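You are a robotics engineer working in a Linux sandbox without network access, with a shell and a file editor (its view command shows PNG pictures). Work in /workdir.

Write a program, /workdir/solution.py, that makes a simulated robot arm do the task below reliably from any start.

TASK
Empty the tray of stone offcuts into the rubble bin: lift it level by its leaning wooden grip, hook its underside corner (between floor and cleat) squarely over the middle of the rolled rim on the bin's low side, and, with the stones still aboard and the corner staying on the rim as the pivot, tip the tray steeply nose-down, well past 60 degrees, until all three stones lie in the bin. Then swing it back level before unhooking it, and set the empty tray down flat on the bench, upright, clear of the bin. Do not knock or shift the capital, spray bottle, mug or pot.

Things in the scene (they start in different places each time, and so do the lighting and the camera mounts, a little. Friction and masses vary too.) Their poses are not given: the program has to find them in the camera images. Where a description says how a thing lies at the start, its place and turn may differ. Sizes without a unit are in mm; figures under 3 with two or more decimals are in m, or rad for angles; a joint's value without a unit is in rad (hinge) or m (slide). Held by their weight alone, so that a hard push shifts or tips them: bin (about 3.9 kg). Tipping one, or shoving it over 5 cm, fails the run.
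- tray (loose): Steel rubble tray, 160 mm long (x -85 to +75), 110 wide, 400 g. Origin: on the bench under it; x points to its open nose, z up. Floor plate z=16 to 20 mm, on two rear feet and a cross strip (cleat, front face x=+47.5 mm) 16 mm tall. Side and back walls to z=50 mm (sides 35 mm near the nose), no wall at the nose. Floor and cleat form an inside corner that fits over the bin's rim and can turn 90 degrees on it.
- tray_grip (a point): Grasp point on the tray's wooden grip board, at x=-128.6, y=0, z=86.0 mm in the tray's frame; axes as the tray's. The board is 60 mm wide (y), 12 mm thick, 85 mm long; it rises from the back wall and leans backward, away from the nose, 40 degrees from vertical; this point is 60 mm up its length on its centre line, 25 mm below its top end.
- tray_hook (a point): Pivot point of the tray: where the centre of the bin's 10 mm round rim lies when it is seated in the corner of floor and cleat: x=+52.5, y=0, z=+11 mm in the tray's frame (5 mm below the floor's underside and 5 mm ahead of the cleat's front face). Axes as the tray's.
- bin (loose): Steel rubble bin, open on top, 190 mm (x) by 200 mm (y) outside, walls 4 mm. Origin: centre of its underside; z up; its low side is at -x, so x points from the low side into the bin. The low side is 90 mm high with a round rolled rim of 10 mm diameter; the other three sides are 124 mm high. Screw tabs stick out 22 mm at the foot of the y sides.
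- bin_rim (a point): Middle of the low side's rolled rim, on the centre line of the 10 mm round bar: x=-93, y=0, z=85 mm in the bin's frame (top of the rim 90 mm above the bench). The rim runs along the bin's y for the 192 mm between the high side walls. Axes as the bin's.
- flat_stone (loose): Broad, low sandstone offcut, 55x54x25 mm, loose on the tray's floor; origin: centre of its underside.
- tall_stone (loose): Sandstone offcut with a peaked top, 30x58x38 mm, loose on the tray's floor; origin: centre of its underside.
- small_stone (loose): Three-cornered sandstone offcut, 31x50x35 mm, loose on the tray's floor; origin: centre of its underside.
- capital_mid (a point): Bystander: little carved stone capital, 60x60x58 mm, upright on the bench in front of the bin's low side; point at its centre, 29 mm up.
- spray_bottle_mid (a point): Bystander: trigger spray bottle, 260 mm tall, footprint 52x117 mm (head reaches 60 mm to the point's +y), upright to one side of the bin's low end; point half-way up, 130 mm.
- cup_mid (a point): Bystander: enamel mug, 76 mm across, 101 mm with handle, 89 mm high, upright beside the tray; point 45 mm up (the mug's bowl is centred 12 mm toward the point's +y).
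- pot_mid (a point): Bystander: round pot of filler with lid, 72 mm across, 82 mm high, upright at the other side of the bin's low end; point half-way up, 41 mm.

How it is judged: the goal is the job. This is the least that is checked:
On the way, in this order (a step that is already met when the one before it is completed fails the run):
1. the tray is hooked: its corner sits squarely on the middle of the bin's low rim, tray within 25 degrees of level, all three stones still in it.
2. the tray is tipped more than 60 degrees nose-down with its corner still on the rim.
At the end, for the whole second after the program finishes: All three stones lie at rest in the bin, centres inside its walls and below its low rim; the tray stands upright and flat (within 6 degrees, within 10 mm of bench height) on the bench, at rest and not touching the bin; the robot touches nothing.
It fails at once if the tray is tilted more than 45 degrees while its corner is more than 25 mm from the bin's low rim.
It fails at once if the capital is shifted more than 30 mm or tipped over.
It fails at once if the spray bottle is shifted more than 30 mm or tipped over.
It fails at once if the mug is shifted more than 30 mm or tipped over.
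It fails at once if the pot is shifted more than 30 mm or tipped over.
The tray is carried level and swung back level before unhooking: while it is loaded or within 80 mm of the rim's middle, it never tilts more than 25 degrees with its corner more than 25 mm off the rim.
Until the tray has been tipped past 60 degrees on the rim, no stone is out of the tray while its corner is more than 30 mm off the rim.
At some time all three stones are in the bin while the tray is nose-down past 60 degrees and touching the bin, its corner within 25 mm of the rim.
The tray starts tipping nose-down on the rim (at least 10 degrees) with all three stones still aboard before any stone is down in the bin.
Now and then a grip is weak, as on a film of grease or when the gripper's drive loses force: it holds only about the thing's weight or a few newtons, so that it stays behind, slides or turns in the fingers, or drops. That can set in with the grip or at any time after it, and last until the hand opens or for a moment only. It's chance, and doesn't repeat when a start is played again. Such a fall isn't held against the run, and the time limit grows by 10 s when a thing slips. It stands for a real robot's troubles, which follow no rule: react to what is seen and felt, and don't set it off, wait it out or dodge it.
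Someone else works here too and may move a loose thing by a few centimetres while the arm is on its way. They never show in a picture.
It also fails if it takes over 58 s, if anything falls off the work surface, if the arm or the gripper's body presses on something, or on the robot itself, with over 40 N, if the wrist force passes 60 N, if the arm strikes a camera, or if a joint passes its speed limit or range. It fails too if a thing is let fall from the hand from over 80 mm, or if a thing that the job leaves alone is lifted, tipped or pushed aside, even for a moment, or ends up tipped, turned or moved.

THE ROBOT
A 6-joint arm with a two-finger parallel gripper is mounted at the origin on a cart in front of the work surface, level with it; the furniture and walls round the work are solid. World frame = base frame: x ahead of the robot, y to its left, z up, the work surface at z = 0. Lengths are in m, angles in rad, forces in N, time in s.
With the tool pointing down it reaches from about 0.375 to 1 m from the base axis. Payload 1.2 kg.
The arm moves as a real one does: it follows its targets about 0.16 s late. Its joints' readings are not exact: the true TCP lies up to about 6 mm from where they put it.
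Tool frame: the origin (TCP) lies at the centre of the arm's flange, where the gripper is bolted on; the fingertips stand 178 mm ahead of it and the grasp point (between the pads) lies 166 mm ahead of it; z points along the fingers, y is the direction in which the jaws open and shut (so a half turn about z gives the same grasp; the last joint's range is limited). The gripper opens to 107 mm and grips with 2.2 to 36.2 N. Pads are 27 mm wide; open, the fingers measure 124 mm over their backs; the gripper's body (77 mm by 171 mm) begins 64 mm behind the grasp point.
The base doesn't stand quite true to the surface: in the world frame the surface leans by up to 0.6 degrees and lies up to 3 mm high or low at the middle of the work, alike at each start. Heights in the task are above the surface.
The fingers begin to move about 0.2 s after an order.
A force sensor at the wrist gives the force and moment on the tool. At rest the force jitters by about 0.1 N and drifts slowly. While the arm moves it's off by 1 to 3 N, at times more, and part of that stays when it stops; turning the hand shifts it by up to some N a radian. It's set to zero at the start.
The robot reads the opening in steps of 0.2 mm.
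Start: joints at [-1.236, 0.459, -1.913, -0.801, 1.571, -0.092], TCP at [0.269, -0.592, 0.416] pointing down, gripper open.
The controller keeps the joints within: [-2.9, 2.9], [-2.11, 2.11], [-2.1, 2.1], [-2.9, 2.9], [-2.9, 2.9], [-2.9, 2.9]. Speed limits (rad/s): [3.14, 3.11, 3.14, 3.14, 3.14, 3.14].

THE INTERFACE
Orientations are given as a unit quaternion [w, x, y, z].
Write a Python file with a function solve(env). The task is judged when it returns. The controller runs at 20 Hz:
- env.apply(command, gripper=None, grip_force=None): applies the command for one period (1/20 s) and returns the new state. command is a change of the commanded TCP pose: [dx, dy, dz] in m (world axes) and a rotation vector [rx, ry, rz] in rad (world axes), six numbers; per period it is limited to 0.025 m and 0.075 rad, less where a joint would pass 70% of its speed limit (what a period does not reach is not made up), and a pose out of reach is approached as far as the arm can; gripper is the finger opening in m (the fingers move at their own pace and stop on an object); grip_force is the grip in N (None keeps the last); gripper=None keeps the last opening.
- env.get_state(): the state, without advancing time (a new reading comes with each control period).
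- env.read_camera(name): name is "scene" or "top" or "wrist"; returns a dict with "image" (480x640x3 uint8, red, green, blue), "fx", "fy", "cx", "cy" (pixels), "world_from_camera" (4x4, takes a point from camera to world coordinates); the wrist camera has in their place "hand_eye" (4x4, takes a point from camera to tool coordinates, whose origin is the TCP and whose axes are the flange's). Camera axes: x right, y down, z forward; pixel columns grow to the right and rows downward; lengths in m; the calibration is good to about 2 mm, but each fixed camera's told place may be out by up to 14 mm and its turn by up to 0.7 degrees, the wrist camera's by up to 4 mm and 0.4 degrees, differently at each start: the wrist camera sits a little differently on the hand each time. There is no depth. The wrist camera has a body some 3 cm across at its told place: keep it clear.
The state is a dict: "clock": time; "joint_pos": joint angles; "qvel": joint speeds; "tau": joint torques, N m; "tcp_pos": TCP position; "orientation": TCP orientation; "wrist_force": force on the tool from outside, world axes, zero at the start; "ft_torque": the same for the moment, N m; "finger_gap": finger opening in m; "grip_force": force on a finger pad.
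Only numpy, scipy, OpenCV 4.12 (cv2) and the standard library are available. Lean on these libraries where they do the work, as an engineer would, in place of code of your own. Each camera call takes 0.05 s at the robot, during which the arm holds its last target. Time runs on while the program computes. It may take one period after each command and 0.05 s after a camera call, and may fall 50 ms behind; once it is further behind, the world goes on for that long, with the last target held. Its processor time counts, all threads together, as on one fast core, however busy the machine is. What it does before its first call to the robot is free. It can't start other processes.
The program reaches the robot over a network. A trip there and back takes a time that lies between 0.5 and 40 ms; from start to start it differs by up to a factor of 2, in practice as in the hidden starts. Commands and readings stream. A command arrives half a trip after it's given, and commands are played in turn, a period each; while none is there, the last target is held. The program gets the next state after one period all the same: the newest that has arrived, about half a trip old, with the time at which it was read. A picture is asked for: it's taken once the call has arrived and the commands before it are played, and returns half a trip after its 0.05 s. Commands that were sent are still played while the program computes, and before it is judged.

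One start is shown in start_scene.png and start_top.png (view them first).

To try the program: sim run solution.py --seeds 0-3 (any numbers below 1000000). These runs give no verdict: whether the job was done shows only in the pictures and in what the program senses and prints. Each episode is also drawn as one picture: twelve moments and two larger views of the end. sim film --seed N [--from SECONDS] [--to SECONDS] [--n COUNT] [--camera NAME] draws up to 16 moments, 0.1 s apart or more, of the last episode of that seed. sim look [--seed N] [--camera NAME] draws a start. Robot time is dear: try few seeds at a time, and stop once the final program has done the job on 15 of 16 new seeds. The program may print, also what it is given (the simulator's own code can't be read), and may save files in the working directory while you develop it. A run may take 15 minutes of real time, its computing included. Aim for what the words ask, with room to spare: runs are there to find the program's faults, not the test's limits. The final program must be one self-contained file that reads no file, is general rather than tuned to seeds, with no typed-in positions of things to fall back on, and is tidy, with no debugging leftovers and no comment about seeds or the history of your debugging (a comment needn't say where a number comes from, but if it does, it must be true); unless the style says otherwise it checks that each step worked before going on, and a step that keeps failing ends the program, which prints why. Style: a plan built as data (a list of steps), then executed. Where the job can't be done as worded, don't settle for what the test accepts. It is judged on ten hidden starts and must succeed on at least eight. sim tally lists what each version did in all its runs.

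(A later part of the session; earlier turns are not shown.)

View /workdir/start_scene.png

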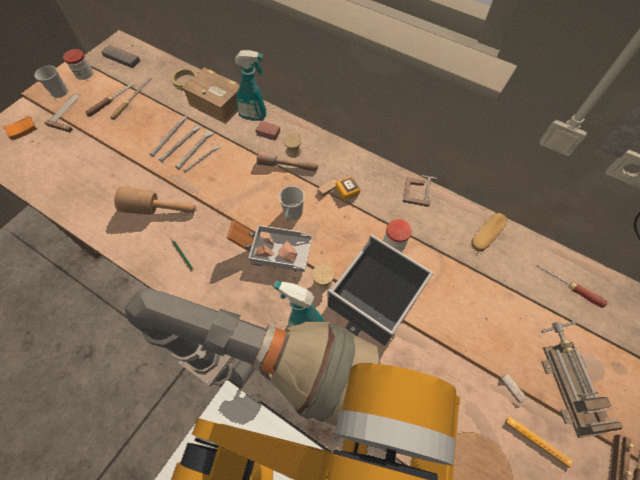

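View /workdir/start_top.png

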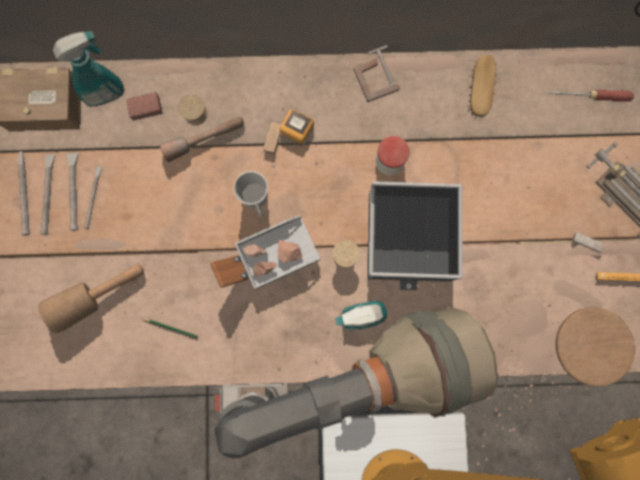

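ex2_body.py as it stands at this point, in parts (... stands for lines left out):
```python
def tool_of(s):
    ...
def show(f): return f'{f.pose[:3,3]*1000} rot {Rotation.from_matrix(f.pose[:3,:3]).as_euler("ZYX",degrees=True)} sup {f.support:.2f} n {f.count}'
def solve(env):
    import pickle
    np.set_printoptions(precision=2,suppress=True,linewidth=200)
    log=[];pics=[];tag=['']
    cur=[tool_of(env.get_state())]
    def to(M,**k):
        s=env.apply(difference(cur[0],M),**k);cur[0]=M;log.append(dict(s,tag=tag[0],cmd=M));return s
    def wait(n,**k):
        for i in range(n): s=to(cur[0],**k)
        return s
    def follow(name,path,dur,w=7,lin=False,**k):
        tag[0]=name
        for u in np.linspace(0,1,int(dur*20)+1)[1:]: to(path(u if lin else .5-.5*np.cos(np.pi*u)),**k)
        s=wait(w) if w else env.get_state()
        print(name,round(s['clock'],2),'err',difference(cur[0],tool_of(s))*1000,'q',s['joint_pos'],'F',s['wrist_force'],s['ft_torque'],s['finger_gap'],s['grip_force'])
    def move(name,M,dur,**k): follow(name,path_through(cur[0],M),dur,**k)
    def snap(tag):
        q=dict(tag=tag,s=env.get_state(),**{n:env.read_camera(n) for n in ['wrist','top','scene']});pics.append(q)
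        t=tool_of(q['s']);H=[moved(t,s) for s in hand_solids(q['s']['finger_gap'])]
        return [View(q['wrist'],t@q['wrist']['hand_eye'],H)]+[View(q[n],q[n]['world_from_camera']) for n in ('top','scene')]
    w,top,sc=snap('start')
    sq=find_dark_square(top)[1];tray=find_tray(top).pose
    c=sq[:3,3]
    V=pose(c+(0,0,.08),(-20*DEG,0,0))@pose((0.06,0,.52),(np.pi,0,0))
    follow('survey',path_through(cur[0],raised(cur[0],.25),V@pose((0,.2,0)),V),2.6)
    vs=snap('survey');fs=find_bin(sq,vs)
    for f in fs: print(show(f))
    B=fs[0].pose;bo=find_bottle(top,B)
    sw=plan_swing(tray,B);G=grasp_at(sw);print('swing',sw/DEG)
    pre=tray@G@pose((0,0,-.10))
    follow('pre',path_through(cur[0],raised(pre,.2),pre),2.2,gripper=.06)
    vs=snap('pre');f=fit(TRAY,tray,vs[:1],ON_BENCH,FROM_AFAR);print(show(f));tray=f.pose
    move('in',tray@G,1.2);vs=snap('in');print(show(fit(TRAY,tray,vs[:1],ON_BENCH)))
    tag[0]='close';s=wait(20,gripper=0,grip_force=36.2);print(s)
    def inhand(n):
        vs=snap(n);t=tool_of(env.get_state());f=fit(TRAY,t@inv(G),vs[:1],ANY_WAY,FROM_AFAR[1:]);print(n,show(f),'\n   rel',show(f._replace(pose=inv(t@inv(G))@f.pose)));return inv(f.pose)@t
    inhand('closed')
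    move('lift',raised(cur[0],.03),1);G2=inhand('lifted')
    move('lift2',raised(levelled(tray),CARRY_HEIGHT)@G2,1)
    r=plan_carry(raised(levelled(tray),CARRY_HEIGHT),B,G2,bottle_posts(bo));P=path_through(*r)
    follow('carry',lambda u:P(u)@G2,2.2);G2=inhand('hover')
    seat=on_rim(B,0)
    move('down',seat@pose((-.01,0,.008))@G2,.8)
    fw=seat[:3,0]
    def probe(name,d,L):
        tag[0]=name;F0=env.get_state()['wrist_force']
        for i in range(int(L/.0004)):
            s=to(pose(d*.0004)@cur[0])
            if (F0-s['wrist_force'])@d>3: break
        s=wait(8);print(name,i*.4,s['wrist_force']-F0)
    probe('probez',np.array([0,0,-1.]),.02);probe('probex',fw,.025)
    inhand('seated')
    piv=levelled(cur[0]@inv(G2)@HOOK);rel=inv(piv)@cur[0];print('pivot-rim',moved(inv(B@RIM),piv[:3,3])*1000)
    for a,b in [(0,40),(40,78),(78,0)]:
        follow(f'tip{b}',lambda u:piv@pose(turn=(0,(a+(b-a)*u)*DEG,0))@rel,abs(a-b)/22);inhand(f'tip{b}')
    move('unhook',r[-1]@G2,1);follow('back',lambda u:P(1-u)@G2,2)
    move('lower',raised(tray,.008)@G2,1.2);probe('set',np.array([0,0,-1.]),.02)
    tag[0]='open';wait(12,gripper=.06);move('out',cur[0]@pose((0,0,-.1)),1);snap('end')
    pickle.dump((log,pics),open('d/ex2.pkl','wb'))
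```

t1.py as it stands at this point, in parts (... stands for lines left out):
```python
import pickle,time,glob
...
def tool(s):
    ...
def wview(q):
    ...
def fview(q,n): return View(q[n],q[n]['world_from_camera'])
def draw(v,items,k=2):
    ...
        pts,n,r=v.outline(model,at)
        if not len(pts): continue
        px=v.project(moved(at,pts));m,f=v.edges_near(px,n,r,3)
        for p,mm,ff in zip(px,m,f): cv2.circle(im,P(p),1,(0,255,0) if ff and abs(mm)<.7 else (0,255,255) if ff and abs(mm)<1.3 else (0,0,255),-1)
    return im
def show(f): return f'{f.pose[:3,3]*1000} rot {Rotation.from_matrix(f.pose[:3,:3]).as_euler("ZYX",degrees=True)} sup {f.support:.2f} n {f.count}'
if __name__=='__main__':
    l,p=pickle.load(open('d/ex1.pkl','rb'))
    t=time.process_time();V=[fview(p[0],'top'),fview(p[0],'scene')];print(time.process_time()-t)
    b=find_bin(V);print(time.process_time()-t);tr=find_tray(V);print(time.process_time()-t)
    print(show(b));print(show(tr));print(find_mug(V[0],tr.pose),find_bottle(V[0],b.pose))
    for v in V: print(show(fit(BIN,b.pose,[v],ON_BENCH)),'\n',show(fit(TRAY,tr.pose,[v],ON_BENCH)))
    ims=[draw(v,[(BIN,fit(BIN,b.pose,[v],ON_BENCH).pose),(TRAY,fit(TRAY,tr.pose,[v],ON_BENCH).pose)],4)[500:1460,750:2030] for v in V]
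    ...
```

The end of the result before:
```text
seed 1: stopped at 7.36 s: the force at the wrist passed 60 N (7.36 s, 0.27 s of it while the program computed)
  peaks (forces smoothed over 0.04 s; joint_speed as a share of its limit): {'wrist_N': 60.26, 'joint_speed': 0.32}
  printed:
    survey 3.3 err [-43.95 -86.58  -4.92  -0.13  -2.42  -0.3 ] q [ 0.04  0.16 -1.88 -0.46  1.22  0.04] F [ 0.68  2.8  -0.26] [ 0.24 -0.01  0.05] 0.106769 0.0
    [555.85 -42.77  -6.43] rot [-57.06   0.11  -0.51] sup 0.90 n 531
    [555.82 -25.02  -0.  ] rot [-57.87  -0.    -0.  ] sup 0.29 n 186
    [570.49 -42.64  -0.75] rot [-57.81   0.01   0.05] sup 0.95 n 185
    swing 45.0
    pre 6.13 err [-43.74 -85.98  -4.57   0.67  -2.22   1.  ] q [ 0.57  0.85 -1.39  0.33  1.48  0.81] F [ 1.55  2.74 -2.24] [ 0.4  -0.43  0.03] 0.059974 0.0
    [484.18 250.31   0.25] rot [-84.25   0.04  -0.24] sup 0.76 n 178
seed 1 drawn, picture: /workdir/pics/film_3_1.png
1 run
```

```bash
cd /workdir; python3 - <<'E'
s=open('ex2_body.py').read()
s=s.replace("""        for u in np.linspace(0,1,int(dur*20)+1)[1:]: to(path(u if lin else .5-.5*np.cos(np.pi*u)),**k)
""","""        U=np.linspace(0,1,30);Ps=[path(u) for u in U];D=np.array([difference(a,b) for a,b in zip(Ps,Ps[1:])])
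        L=np.r_[0,np.cumsum(np.maximum(norm(D[:,:3],axis=1)/.42,norm(D[:,3:],axis=1)/1.1)+1e-9)];dur=max(dur,L[-1]*1.57)
        for u in np.linspace(0,1,int(dur*20)+1)[1:]: to(path(np.interp(L[-1]*(.5-.5*np.cos(np.pi*u)),L,U)),**k)
""")
s=s.replace("    def move(name","        assert norm(difference(cur[0],tool_of(s))[:3])<.008\n    def move(name")
s=s.replace("def solve(env):\n    import pickle","def solve(env):\n    import pickle\n    log=[];pics=[]\n    try: go(env,log,pics)\n    finally: pickle.dump((log,pics),open('d/ex2.pkl','wb'))\ndef go(env,log,pics):").replace("log=[];pics=[];tag","tag")
s=s.replace("snap('end')\n    pickle.dump((log,pics),open('d/ex2.pkl','wb'))","snap('end')")
open('ex2_body.py','w').write(s)
E
cat src/a_geom.py src/b_vis.py src/c_plan.py ex2_body.py > ex2.py; sim run ex2.py --seeds 1
```

```text
seed 1: ran (40.25 s, 0.26 s of it while the program computed)
  peaks (forces smoothed over 0.04 s; joint_speed as a share of its limit): {'wrist_N': 27.94, 'joint_speed': 0.29}
  printed:
    survey 4.09 err [-0.07 -0.53  1.07 -0.25 -2.12 -0.05] q [ 0.17  0.26 -1.71 -0.34  1.23  0.18] F [ 0.8   3.39 -0.35] [ 0.23 -0.01  0.06] 0.106769 0.0
    [556.29 -44.16  -5.53] rot [-57.06   0.08  -0.84] sup 0.80 n 498
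    [555.16 -25.87  -0.72] rot [-57.48  -0.02  -0.01] sup 0.74 n 197
    [570.52 -42.65  -0.76] rot [-57.81   0.01   0.05] sup 0.96 n 185
    swing 45.0
    pre 6.92 err [ 0.23 -0.07  2.01  0.94 -2.47  0.94] q [ 0.62  0.99 -1.03  0.54  1.53  0.84] F [ 1.48  2.74 -2.31] [ 0.4  -0.43  0.06] 0.059974 0.0
    [479.28 247.77  -2.64] rot [-82.77   0.14  -0.03] sup 0.86 n 173
    in 8.66 err [ 0.11  0.15  0.61  0.09 -1.23  1.13] q [ 0.61  0.9  -1.44  0.23  1.49  0.82] F [ 1.18  2.55 -2.4 ] [ 0.4  -0.42  0.04] 0.059974 0.0
    [478.52 247.4   -3.06] rot [-82.85  -0.21  -0.26] sup 0.84 n 228
    {'clock': 9.85, 'joint_pos': array([ 0.61,  0.9 , -1.44,  0.23,  1.49,  0.82]), 'qvel': array([-0., -0., -0., -0., -0., -0.]), 'tau': array([ -0.52, -30.2 ,   6.53,  -1.02,   0.28,  -0.06]), 'tcp_pos': array([0.57, 0.46, 0.17]), 'orientation': array([ 0.34,  0.87, -0.07, -0.34]), 'wrist_force': array([ 0.73,  0.79, -0.05]), 'ft_torque': array([ 0.05, -0.12,  0.2 ]), 'grip_force': 36.18428707122803, 'finger_gap': 0.011842}
    closed [475.91 245.83  -4.95] rot [-83.35  -0.11  -1.86] sup 0.84 n 160 
       rel [ 0.62 -4.15 -3.39] rot [-0.69 -0.18 -1.87] sup 0.84 n 160
    lift 11.39 err [-0.03 -0.07  0.42 -0.06 -0.84  1.06] q [ 0.61  0.86 -1.43  0.28  1.49  0.82] F [ 1.74  2.32 -8.81] [ 1.62 -1.03  0.04] 0.011842 36.332446932792664
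    lifted [476.31 247.48  23.75] rot [-83.69   0.42  -1.99] sup 0.85 n 165 
       rel [-0.3  -3.35 -4.01] rot [-0.98  0.29 -2.  ] sup 0.85 n 165
    lift2 12.93 err [-0.01 -0.11 -0.   -0.45 -0.35  1.01] q [ 0.61  0.74 -1.39  0.4   1.47  0.83] F [ 1.38  2.76 -8.51] [ 1.63 -0.94  0.04] 0.011842 36.33396327495575
    carry 15.48 err [-0.17  0.26  0.61  0.56 -0.83  1.52] q [ 0.54  0.48 -1.98 -0.02  1.05  0.5 ] F [ 1.03  3.59 -8.53] [ 1.9  -0.16  0.05] 0.011842 36.33431911468506
    hover [472.8   86.29 109.22] rot [-57.81   0.14  -1.02] sup 0.69 n 165 
       rel [ 0.17 -4.25 -4.89] rot [-1.82  0.41 -3.09] sup 0.69 n 165
    down 16.82 err [ 0.09 -0.01  0.86  0.67 -1.32  1.07] q [ 0.54  0.52 -2.03 -0.14  1.04  0.5 ] F [ 0.63  3.64 -8.26] [ 1.88 -0.09  0.04] 0.011842 36.335352659225464
    probez 11.200000000000001 [-0.1  0.5  5.1]
    probex 13.600000000000001 [-3.13  6.76  5.08]
    seated [483.95  79.    72.58] rot [-54.29  -2.34   3.73] sup 0.66 n 184 
       rel [0.25 0.58 2.24] rot [ 1.06 -1.87  0.56] sup 0.66 n 184
    pivot-rim [ 4.01  0.05 -3.59]
    tip40 23.16 err [ 0.26  1.69  2.66  5.91 -5.48  1.21] q [ 0.2   0.36 -1.91 -0.02  1.33 -0.28] F [-1.69 13.35 12.99] [ 0.63  1.51 -0.79] 0.011842 36.194576025009155
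    tip40 [487.85  72.28 109.27] rot [-55.41  38.55   3.46] sup 0.60 n 186 
       rel [-1.45 -2.49  1.62] rot [-0.78 -1.1  -0.97] sup 0.60 n 186
    tip78 25.39 err [ 0.44  0.44  5.7   5.16 -8.24 -1.05] q [-0.1   0.54 -1.56  0.41  1.52 -0.9 ] F [ 2.68  7.48 22.32] [ 1.46  3.34 -0.47] 0.012033 36.806272749672644
    tip78 [504.85  49.63 136.44] rot [-55.61  78.01   4.5 ] sup 0.30 n 180 
       rel [-5.29 -0.23  0.34] rot [-2.05  0.41 -0.18] sup 0.30 n 180
    tip0 29.43 err [-0.07 -0.23  0.8   0.79 -0.89  0.86] q [ 0.52  0.54 -2.05 -0.18  1.03  0.48] F [ 1.22  3.3  -2.71] [ 0.29 -0.25  0.18] 0.011842 36.20472729206085
    tip0 [481.11  76.81  72.8 ] rot [-55.09  -1.95   2.71] sup 0.65 n 179 
       rel [-0.96 -2.65  2.25] rot [ 0.21 -1.43 -0.42] sup 0.65 n 179
    unhook 30.96 err [ 0.02 -0.12  0.33  0.25 -0.5   0.97] q [ 0.54  0.47 -2.   -0.05  1.05  0.5 ] F [ 1.31  3.81 -6.37] [ 1.42 -0.13  0.07] 0.011842 36.231722831726074
    back 33.31 err [-0.39  0.19  0.97  0.2  -1.41  1.71] q [ 0.62  0.73 -1.41  0.38  1.46  0.84] F [ 1.51  2.24 -5.98] [ 1.22 -0.72  0.03] 0.011842 36.23130977153778
    lower 34.86 err [ 0.12  0.03  1.24  0.47 -1.83  1.07] q [ 0.62  0.86 -1.48  0.18  1.46  0.84] F [ 1.68  2.43 -6.35] [ 1.22 -0.73  0.03] 0.011842 36.23135447502136
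    set 12.0 [ 0.32  2.49 10.51]
    out 38.76 err [-0.07 -0.27  0.58 -0.04 -0.96  0.99] q [ 0.63  0.94 -1.15  0.43  1.47  0.84] F [ 1.73  2.6  -1.38] [ 0.42 -0.4   0.05] 0.059974 0.0
seed 1 drawn, picture: /workdir/pics/film_4_1.png
1 run
```

View /workdir/pics/film_4_1.png

```bash
cd /workdir; cat > t3.py <<'E'
exec(open('t1.py').read().split("if __name__")[0]+open('src/c_plan.py').read())
l,p=pickle.load(open('d/ex2.pkl','rb'));G=grasp_at(45*DEG);ims=[]
B=pose((.556,-.044,-.005),(0,0,-57*DEG))
for q in p:
    if q['tag'] in('survey','pre','in','lifted','hover','seated','tip40','tip78','tip0'):
        v=wview(q);t=tool(q['s'])@inv(G)
        if q['tag'] in('survey','pre'): t=pose((.479,.248,-.003),(0,0,-83*DEG))
        f=fit(TRAY,t,[v],ANY_WAY,FROM_AFAR[1:]);b=fit(BIN,B,[v],ON_BENCH)
        ims.append(draw(v,[(TRAY,f.pose)]+[(BIN,b.pose)]*(q['tag']=='survey'),1))
cv2.imwrite('m.png',np.vstack([np.hstack(ims[i:i+3]) for i in (0,3,6)]))
Rb=B[:3,:3]
for i,s in enumerate(l):
    if s['tag'] in('probez','probex') and i%2==0 or s['tag'] in('tip40','tip78','tip0') and i%4==0:
        t=inv(B@RIM)@tool(s)@inv(G)@HOOK;c=inv(B@RIM)@s['cmd']@inv(G)@HOOK
        print(s['tag'],(c[:3,3]*1000).round(1),(t[:3,3]*1000).round(1),round(turn_of(t)[1]/DEG),(s['wrist_force']@Rb).round(1),(s['ft_torque']@Rb).round(2),round(s['finger_gap']*1000,1))
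E
python3 t3.py
```

View /workdir/m.png

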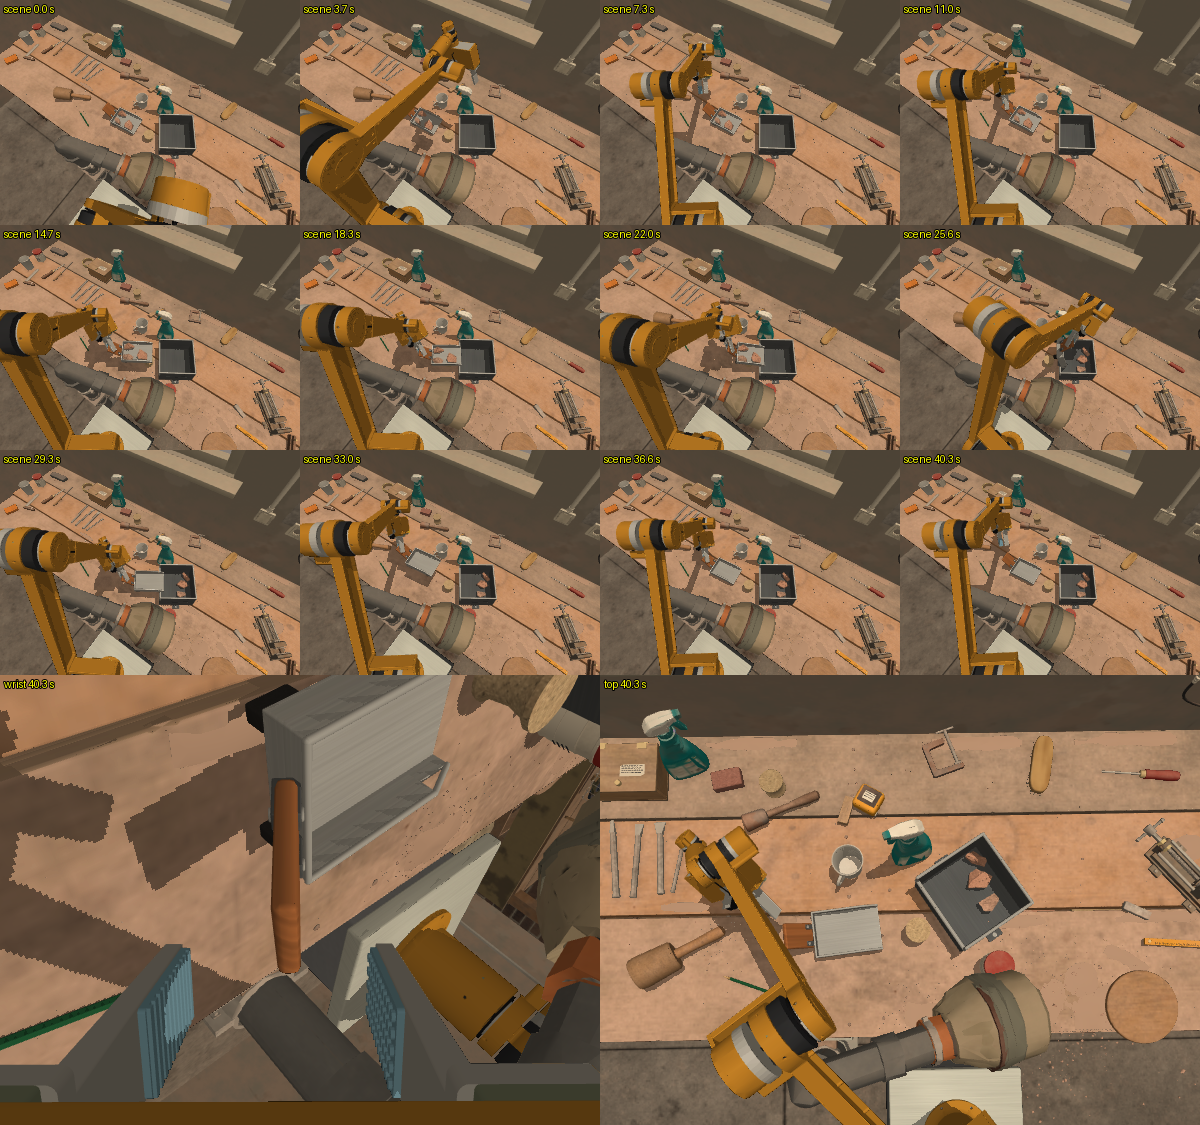

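```text
probez [-10.    6.5  12.4] [-9.8  7.1 13.9] 0 [-2.8  2.7 -8.2] [1.1  1.53 0.04] 11.8
probez [-10.    6.5  11.6] [-9.8  7.2 13.5] 0 [-2.8  2.6 -8. ] [1.11 1.52 0.05] 11.8
probez [-10.    6.5  10.8] [-9.8  7.1 12.7] 0 [-3.1  2.9 -8.1] [1.11 1.53 0.04] 11.8
probez [-10.    6.5  10. ] [-9.8  7.  11.8] 0 [-3.1  2.9 -8.8] [1.12 1.53 0.04] 11.8
probez [-10.    6.5   9.2] [-9.8  7.  10.9] 0 [-2.6  2.7 -8.9] [1.1  1.54 0.05] 11.8
probez [-10.    6.5   8.4] [-9.8  7.  10.1] 0 [-2.5  2.7 -8.8] [1.11 1.54 0.05] 11.8
probez [-10.    6.5   7.6] [-9.8  7.   9.4] 0 [-2.4  3.1 -8.1] [1.1  1.52 0.04] 11.8
probez [-10.    6.5   6.8] [-9.8  7.   8.6] 0 [-3.   2.8 -8.3] [1.11 1.53 0.05] 11.8
probez [-10.    6.5   6. ] [-9.8  7.   7.8] 0 [-3.3  3.4 -8.4] [1.11 1.54 0.05] 11.8
probez [-10.    6.5   5.2] [-9.8  7.   7. ] 0 [-3.   3.2 -8.3] [1.11 1.53 0.06] 11.8
probez [-10.    6.5   4.4] [-9.8  7.   6.2] 0 [-2.8  3.  -8.2] [1.11 1.53 0.06] 11.8
probez [-10.    6.5   3.6] [-9.8  7.   5.4] 0 [-3.   3.  -8.3] [1.07 1.5  0.03] 11.8
probez [-10.    6.5   2.8] [-9.7  7.1  4.7] 0 [-2.7  2.8 -6.8] [ 0.89  1.21 -0.  ] 11.8
probez [-10.    6.5   2. ] [-9.6  7.2  4.2] -1 [-2.9  2.4 -5.4] [ 0.7   0.9  -0.06] 11.8
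probez [-10.    6.5   1.6] [-9.6  7.3  3.5] -1 [-3.2  2.7 -4.3] [ 0.47  0.55 -0.1 ] 11.8
probez [-10.    6.5   1.6] [-9.5  7.4  3. ] -1 [-3.7  2.6 -3.2] [ 0.33  0.31 -0.11] 11.8
probez [-10.    6.5   1.6] [-9.5  7.4  2.8] -1 [-3.8  2.6 -2.8] [ 0.28  0.23 -0.11] 11.8
probez [-10.    6.5   1.6] [-9.5  7.4  2.7] -1 [-3.3  2.5 -3.1] [ 0.28  0.19 -0.06] 11.8
probex [-9.6  6.5  1.6] [-9.6  7.4  2.6] -1 [-3.2  2.7 -2.9] [ 0.28  0.12 -0.02] 11.8
probex [-8.8  6.5  1.6] [-9.7  7.4  2.5] -1 [-3.3  3.  -2.5] [ 0.24  0.08 -0.06] 11.8
probex [-8.   6.5  1.6] [-9.4  7.4  2.3] 0 [-3.7  3.1 -2.2] [ 0.21  0.05 -0.07] 11.8
probex [-7.2  6.5  1.6] [-8.6  7.3  2.3] 0 [-3.8  2.7 -2. ] [ 0.19  0.03 -0.08] 11.8
probex [-6.4  6.5  1.6] [-7.7  7.2  2.2] 0 [-3.5  2.3 -2.7] [ 0.17  0.02 -0.08] 11.8
probex [-5.6  6.5  1.6] [-6.8  7.1  2.2] 0 [-3.5  3.  -2.1] [ 0.17 -0.01 -0.09] 11.8
probex [-4.8  6.5  1.6] [-5.9  7.   2.2] 0 [-3.5  2.9 -2.2] [ 0.14  0.   -0.1 ] 11.8
probex [-4.   6.5  1.6] [-5.1  7.   2.2] 0 [-3.5  3.3 -2. ] [ 0.14 -0.   -0.11] 11.8
probex [-3.2  6.5  1.6] [-4.3  7.   2.1] 0 [-3.4  2.6 -2.2] [ 0.11 -0.02 -0.11] 11.8
probex [-2.4  6.5  1.6] [-3.5  7.   2.1] 0 [-3.9  2.6 -1.9] [ 0.1  -0.04 -0.12] 11.8
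probex [-1.6  6.5  1.6] [-2.7  7.   2.1] 0 [-4.2  2.6 -2. ] [ 0.09 -0.04 -0.11] 11.8
probex [-0.8  6.5  1.6] [-1.9  7.   2.1] 0 [-3.5  2.9 -1.8] [ 0.08 -0.03 -0.13] 11.8
probex [-0.   6.5  1.6] [-1.1  7.   2.1] 0 [-3.8  2.8 -2.4] [ 0.07 -0.06 -0.13] 11.8
probex [0.8 6.5 1.6] [-0.3  7.   2.1] 0 [-4.2  2.8 -2.1] [ 0.07 -0.06 -0.13] 11.8
probex [1.6 6.5 1.6] [0.5 7.  2.1] 0 [-4.4  2.7 -1.6] [ 0.07 -0.09 -0.12] 11.8
probex [2.4 6.5 1.6] [1.3 7.  2.1] 0 [-4.4  3.2 -1.2] [ 0.04 -0.08 -0.13] 11.8
probex [3.2 6.5 1.6] [2.1 7.  2.1] 0 [-4.   3.  -1.7] [ 0.05 -0.09 -0.13] 11.8
probex [4.  6.5 1.6] [2.8 6.9 2. ] 0 [-6.8  4.2 -0.8] [-0.07  0.07 -0.42] 11.8
probex [4.  6.5 1.6] [2.8 7.  1.8] 0 [-10.1   4.1   1.4] [-0.28  0.2  -0.84] 11.8
probex [4.  6.5 1.6] [2.8 7.1 1.7] 0 [-10.4   3.7   1.4] [-0.32  0.22 -0.95] 11.8
probex [4.  6.5 1.6] [2.8 7.1 1.7] 0 [-10.4   3.5   1.8] [-0.35  0.21 -0.96] 11.8
probex [4.  6.5 1.6] [2.8 7.1 1.7] 0 [-10.6   3.8   1.9] [-0.35  0.21 -0.98] 11.8
tip40 [4.1 6.5 1.6] [2.7 7.1 1.3] 0 [-11.7   3.8   2.5] [-0.47  0.09 -1.09] 11.8
tip40 [4.4 6.5 1.6] [2.5 7.1 1. ] 2 [-12.1   3.6   4.1] [-0.65  0.07 -1.22] 12.0
tip40 [4.9 6.5 1.6] [3.1 6.7 1. ] 6 [-11.9   1.8   4.7] [-0.8  -0.01 -1.2 ] 12.0
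tip40 [5.6 6.5 1.5] [3.5 6.6 1.1] 11 [-13.    3.2   7.6] [-1.09  0.13 -1.35] 11.8
tip40 [6.2 6.5 1.3] [4.  6.8 1.3] 18 [-13.4   3.5   6.4] [-1.24  0.41 -1.36] 11.8
tip40 [6.8 6.5 1. ] [4.4 7.6 1.5] 25 [-13.1   5.1   9.3] [-1.23  0.79 -1.22] 11.8
tip40 [7.3 6.5 0.8] [5.2 8.9 2. ] 31 [-12.1   5.6   9.2] [-0.69  0.97 -0.86] 11.8
tip40 [7.6 6.5 0.6] [5.7 9.9 2.3] 36 [-12.4   6.5  13.3] [-0.96  1.34 -0.89] 11.8
tip40 [7.7 6.5 0.5] [ 6.  10.1  2.3] 39 [-12.7   6.1  13.4] [-1.02  1.44 -0.81] 11.8
tip40 [7.7 6.5 0.5] [ 6.  10.1  2.3] 40 [-12.6   6.   13.5] [-1.    1.41 -0.8 ] 11.8
tip78 [7.7 6.5 0.5] [ 5.9 10.1  2.3] 40 [-12.2   5.8  12.7] [-0.92  1.32 -0.77] 11.8
tip78 [7.8 6.5 0.4] [ 5.9 10.   2.3] 40 [-11.2   5.5  11.4] [-0.71  1.16 -0.69] 11.8
tip78 [8.1 6.5 0.2] [6.  9.9 2.4] 43 [-9.3  5.4 10.5] [-0.62  1.21 -0.68] 11.8
tip78 [ 8.5  6.5 -0.2] [6.2 9.9 2.5] 47 [-12.1   7.8  13.1] [-1.06  1.55 -0.79] 11.8
tip78 [ 9.   6.5 -0.8] [ 6.6 10.   2.7] 53 [-10.2   4.8  17.8] [-1.5   2.02 -0.84] 11.8
tip78 [ 9.3  6.5 -1.3] [ 7.3 10.2  2.8] 60 [-8.9  4.  18.5] [-1.82  2.46 -0.76] 11.8
tip78 [ 9.6  6.5 -1.8] [ 8.3 10.3  2.7] 67 [-8.   4.5 21.1] [-2.02  2.76 -0.63] 11.8
tip78 [ 9.7  6.5 -2.2] [ 9.2 10.2  2.6] 72 [-5.6  7.1 22.2] [-2.19  3.04 -0.53] 12.0
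tip78 [ 9.8  6.5 -2.4] [ 9.8 10.1  2.3] 76 [-3.8  7.2 23.5] [-2.3   3.24 -0.48] 12.0
tip78 [ 9.8  6.5 -2.4] [ 9.9 10.   2.3] 77 [-3.9  6.8 24. ] [-2.22  3.22 -0.46] 12.0
tip78 [ 9.8  6.5 -2.4] [ 9.6 10.   2.4] 78 [-4.8  6.3 22.3] [-2.01  3.04 -0.47] 12.0
tip0 [ 9.7  6.5 -2.4] [ 9.7 10.   2.3] 77 [-4.3  6.8 24.4] [-2.22  3.18 -0.44] 12.0
tip0 [ 9.7  6.5 -2.2] [10.1 10.   2.3] 77 [-4.4  6.5 25.2] [-2.45  3.36 -0.43] 12.0
tip0 [ 9.6  6.5 -1.9] [10.   9.9  2.4] 74 [-4.6  6.2 25.2] [-2.53  3.32 -0.47] 12.0
tip0 [ 9.4  6.5 -1.5] [9.6 9.7 2.6] 71 [-6.4  4.3 24.9] [-2.64  3.23 -0.56] 12.0
tip0 [ 9.2  6.5 -1.1] [9.1 9.4 2.8] 67 [-8.   3.1 24.3] [-2.71  3.08 -0.57] 11.8
tip0 [ 8.9  6.5 -0.6] [8.2 9.1 2.9] 62 [-9.6  2.2 25.7] [-2.75  2.92 -0.68] 11.8
tip0 [ 8.5  6.5 -0.2] [7.3 8.9 2.8] 56 [-12.4   1.7  23.9] [-2.65  2.65 -0.81] 11.8
tip0 [8.  6.5 0.3] [6.6 8.6 2.6] 49 [-13.3   2.3  19.6] [-2.38  2.2  -0.88] 11.8
tip0 [7.4 6.5 0.7] [6.1 8.4 2.3] 42 [-13.5   1.5  16.9] [-1.9   1.68 -0.86] 11.8
tip0 [6.8 6.5 1. ] [6.1 8.2 2.3] 35 [-10.    3.3   7.1] [-0.64  1.02 -0.46] 11.8
tip0 [6.2 6.5 1.3] [6.  7.9 2.2] 29 [-8.8  2.1  3.8] [-0.14  0.73 -0.23] 11.8
tip0 [5.7 6.5 1.4] [6.  7.7 2.2] 22 [-6.2  2.8  0.3] [0.23 0.49 0.01] 11.8
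tip0 [5.1 6.5 1.5] [5.9 7.7 2.2] 16 [-5.7  3.4 -1.3] [0.44 0.32 0.21] 11.8
tip0 [4.7 6.5 1.6] [5.8 7.5 2.2] 11 [-2.9  2.9 -2.5] [0.45 0.18 0.26] 11.8
tip0 [4.4 6.5 1.6] [5.6 7.2 2.2] 6 [-1.6  3.1 -2.1] [0.43 0.07 0.25] 11.8
tip0 [4.1 6.5 1.6] [5.4 7.  2.1] 3 [-1.6  3.5 -1.7] [0.36 0.01 0.22] 11.8
tip0 [4.  6.5 1.6] [4.7 7.  2. ] 1 [-2.3  3.4 -2.2] [ 0.32 -0.    0.18] 11.8
tip0 [4.  6.5 1.6] [4.2 6.8 2. ] 0 [-2.5  2.9 -2.4] [0.33 0.03 0.2 ] 11.8
tip0 [4.  6.5 1.6] [4.2 6.7 2.2] 0 [-2.6  3.1 -2.6] [0.35 0.11 0.18] 11.8
```

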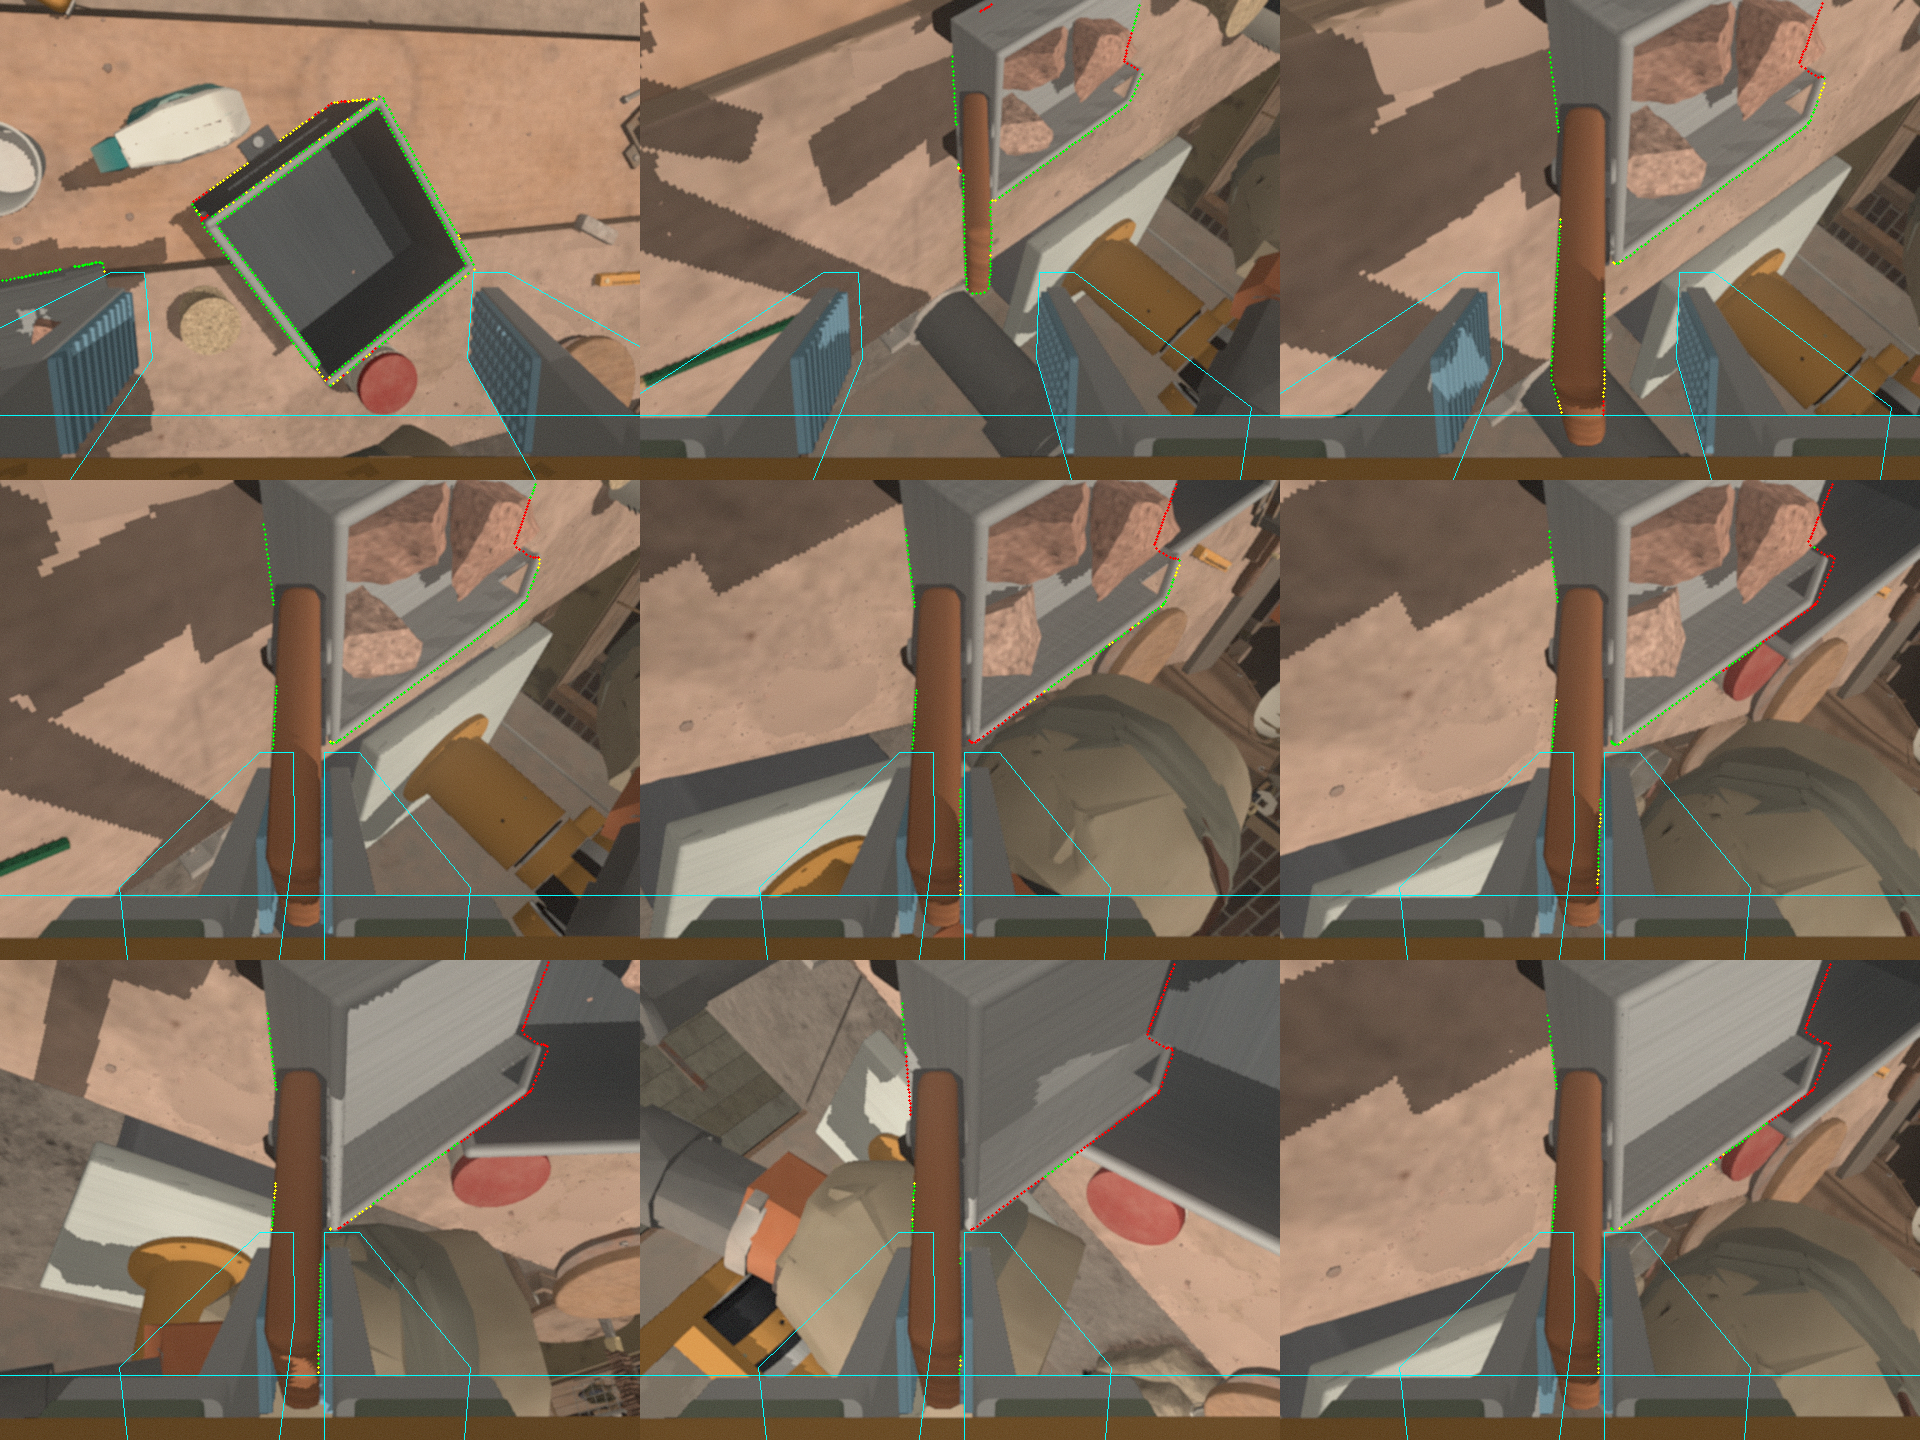

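```bash
cd /workdir; cat > grab.py <<'E'
import pickle,glob
def solve(env):
    q={n:env.read_camera(n) for n in ['top','scene','wrist']};q['s']=env.get_state()
    import hashlib
    pickle.dump(q,open('d/g_%s.pkl'%hashlib.md5(q['top']['world_from_camera'].tobytes()).hexdigest()[:6],'wb'))
    print(q['top']['fx'],q['top']['world_from_camera'][:3,3],q['scene']['fx'],q['scene']['world_from_camera'][:3,3])
E
sim run grab.py --seeds 11-26 | grep -v -e peaks -e drawn -e printed
cat > t4.py <<'E'
exec(open('t1.py').read().split("if __name__")[0]+open('src/c_plan.py').read())
l,p=pickle.load(open('d/ex2.pkl','rb'))
for q in (p[0],p[-1]):
    for n in('top','scene'): print(show(fit(BIN,pose((.56,-.035,0),(0,0,-57*DEG)),[fview(q,n)],ON_BENCH)))
ims=[]
for fn in sorted(glob.glob('d/g_*.pkl')):
    q=pickle.load(open(fn,'rb'));V=[fview(q,'top'),fview(q,'scene')]
    sc,sq=find_dark_square(V[0])
    S=[[fit(BIN, sq @ pose(turn=(0, 0, side * np.pi / 2)), [v], ON_BENCH, (16,10,6,4,3)) for v in V] for side in (3,0,1,2)]
    if yaw_of(sq)>45*DEG: S=S[-1:]+S[:-1]
    t=find_tray(V[0]);t2=fit(TRAY,t.pose,V[1:],ON_BENCH,(16,10,6,4,3))
    print(fn,np.array([[f.support for f in s] for s in S]).T.round(2).tolist(),f'tray {t.support:.2f} {t2.support:.2f}',(S[0][1].pose[:3,3]-S[0][0].pose[:3,3]).round(4)*1000,(t2.pose[:3,3]-t.pose[:3,3]).round(4)*1000)
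    for v,f in zip(V,S[0]):
        c=v.project(f.pose[None,:3,3]+(0,0,.07))[0].astype(int);ims.append(draw(v,[(BIN,f.pose)],3)[(c[1]-70)*3:(c[1]+70)*3,(c[0]-70)*3:(c[0]+70)*3])
cv2.imwrite('m.png',np.vstack([np.hstack(ims[i:i+4]) for i in range(0,16,4)]))
E
python3 t4.py
```

View /workdir/m.png

```text
seed 11: ran (1.47 s)
    621.084158956675 [0.34697129 0.13684755 1.39082614] 404.7880817651956 [ 0.13454526 -0.14545158  1.06992633]
seed 12: ran (1.47 s)
    621.084158956675 [0.35095456 0.13169958 1.41979935] 404.7880817651956 [ 0.16348238 -0.14960768  1.062683  ]
seed 13: ran (1.48 s)
    621.084158956675 [0.37412537 0.12724682 1.40259568] 404.7880817651956 [ 0.14922658 -0.14715609  1.05278487]
seed 14: ran (1.47 s)
    621.084158956675 [0.34899311 0.14131305 1.3917335 ] 404.7880817651956 [ 0.15188398 -0.14929213  1.04887799]
seed 15: ran (1.48 s)
    621.084158956675 [0.35832573 0.12189499 1.39274765] 404.7880817651956 [ 0.1273106  -0.15684143  1.04344385]
seed 16: ran (1.48 s)
    621.084158956675 [0.34218469 0.13344454 1.42299648] 404.7880817651956 [ 0.14759339 -0.16988273  1.06069452]
seed 17: ran (1.48 s)
    621.084158956675 [0.36645975 0.14956562 1.38673125] 404.7880817651956 [ 0.16074207 -0.15562063  1.05674058]
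seed 18: ran (1.47 s)
    621.084158956675 [0.34724093 0.12579069 1.40837282] 404.7880817651956 [ 0.15607749 -0.1555698   1.066707  ]
seed 19: ran (1.48 s)
    621.084158956675 [0.3595601  0.13390452 1.41531175] 404.7880817651956 [ 0.15147034 -0.16765035  1.06584249]
seed 20: ran (1.47 s)
    621.084158956675 [0.38082991 0.14479848 1.42234493] 404.7880817651956 [ 0.1360029  -0.16173433  1.05148751]
seed 21: ran (1.47 s)
    621.084158956675 [0.3729959  0.12843322 1.43334392] 404.7880817651956 [ 0.14294416 -0.1600524   1.09168827]
seed 22: ran (1.48 s)
    621.084158956675 [0.37124965 0.12754969 1.42884127] 404.7880817651956 [ 0.12499665 -0.13911534  1.0553049 ]
seed 23: ran (1.49 s)
    621.084158956675 [0.3563106  0.13394752 1.41937235] 404.7880817651956 [ 0.1400239  -0.17177392  1.05619695]
seed 24: ran (1.47 s)
    621.084158956675 [0.36878991 0.14431798 1.39579962] 404.7880817651956 [ 0.14766878 -0.1407039   1.04519235]
seed 25: ran (1.47 s)
    621.084158956675 [0.35356185 0.15085557 1.40662607] 404.7880817651956 [ 0.13736297 -0.1709996   1.04153858]
seed 26: ran (1.47 s)
    621.084158956675 [0.34568675 0.11653856 1.40822002] 404.7880817651956 [ 0.13538791 -0.13138903  1.0447308 ]
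16 run
[555.9188 -27.2024  -1.172 ] rot [-57.7805  -0.0693  -0.0157] sup 1.00 n 191
[570.5258 -42.6833  -0.7616] rot [-57.7984   0.0009   0.05  ] sup 0.96 n 185
[556.8799 -29.2554  -1.1366] rot [-57.0191  -0.0736  -0.0127] sup 1.00 n 199
[571.1748 -44.6435  -0.7313] rot [-56.9395  -0.0021   0.0239] sup 0.92 n 186
d/g_25c32d.pkl [[0.89, 0.51, 0.61, 0.5], [0.89, 0.44, 0.66, 0.47]] tray 1.00 1.00 [9.5 6.5 0. ] [ 3.6  5.4 -0. ]
d/g_457835.pkl [[0.96, 0.45, 0.71, 0.51], [0.98, 0.58, 0.81, 0.54]] tray 0.86 1.00 [ 3.8 -4.2 -0.3] [ 3.8 -6.2 -0. ]
d/g_51cd1b.pkl [[0.6, 0.62, 0.47, 0.44], [0.97, 0.43, 0.84, 0.56]] tray 0.95 0.99 [ -1.4 -13.5  -0.4] [  2.9 -11.4   0. ]
d/g_685102.pkl [[1.0, 0.58, 0.81, 0.6], [0.92, 0.49, 0.69, 0.53]] tray 0.95 0.97 [-13.6   7.8  -0.6] [-12.3   6.1  -0.1]
d/g_75d810.pkl [[0.97, 0.51, 0.78, 0.5], [0.99, 0.46, 0.83, 0.53]] tray 0.86 0.99 [-16.   -7.9  -0.5] [-13.8  -8.9   0.1]
d/g_8829a9.pkl [[0.78, 0.6, 0.5, 0.4], [0.88, 0.48, 0.68, 0.51]] tray 0.98 0.99 [-24.7  -9.5   0.2] [-25.6 -10.2  -0.1]
d/g_8a2ee0.pkl [[0.97, 0.49, 0.57, 0.5], [0.97, 0.7, 0.8, 0.56]] tray 0.96 1.00 [-2.4  0.5 -0.1] [0.4 1.8 0.2]
d/g_985697.pkl [[0.93, 0.5, 0.52, 0.51], [0.96, 0.65, 0.74, 0.56]] tray 0.72 0.98 [ 5.6  5.8 -0. ] [11.3  6.5  0.3]
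d/g_b97817.pkl [[0.8, 0.35, 0.52, 0.25], [0.87, 0.51, 0.85, 0.53]] tray 0.77 1.00 [-0.8 -8.7 -0.3] [ 4.6 -7.9  0. ]
d/g_be7025.pkl [[0.94, 0.49, 0.6, 0.54], [0.95, 0.63, 0.75, 0.62]] tray 0.98 1.00 [22.7 -0.   0.6] [18.5  1.3  0.1]
d/g_c90c0e.pkl [[0.91, 0.53, 0.68, 0.53], [0.98, 0.64, 0.79, 0.53]] tray 0.91 1.00 [-4.2 11.6 -0.2] [-3.6 11.6  0.2]
d/g_dbaec7.pkl [[0.7, 0.45, 0.49, 0.39], [0.82, 0.45, 0.8, 0.53]] tray 0.97 1.00 [  5.4 -10.6   0. ] [  4.2 -13.   -0.1]
d/g_def3bb.pkl [[0.97, 0.49, 0.85, 0.54], [0.9, 0.6, 0.75, 0.57]] tray 0.96 1.00 [ -5.5 -10.   -0.4] [-0.9 -8.8 -0.1]
d/g_e31c66.pkl [[0.98, 0.56, 0.82, 0.59], [0.95, 0.67, 0.83, 0.57]] tray 0.98 0.99 [-5.7 -8.9  0.4] [-5.5 -5.9  0.2]
d/g_f02740.pkl [[0.91, 0.61, 0.73, 0.6], [0.9, 0.62, 0.7, 0.53]] tray 1.00 0.99 [  2.1 -15.   -0.2] [  1.5 -15.8  -0.1]
d/g_f92970.pkl [[0.99, 0.39, 0.65, 0.4], [0.84, 0.49, 0.79, 0.57]] tray 0.91 1.00 [ 8.9 20.9 -0.2] [11.4 18.8  0.1]
```

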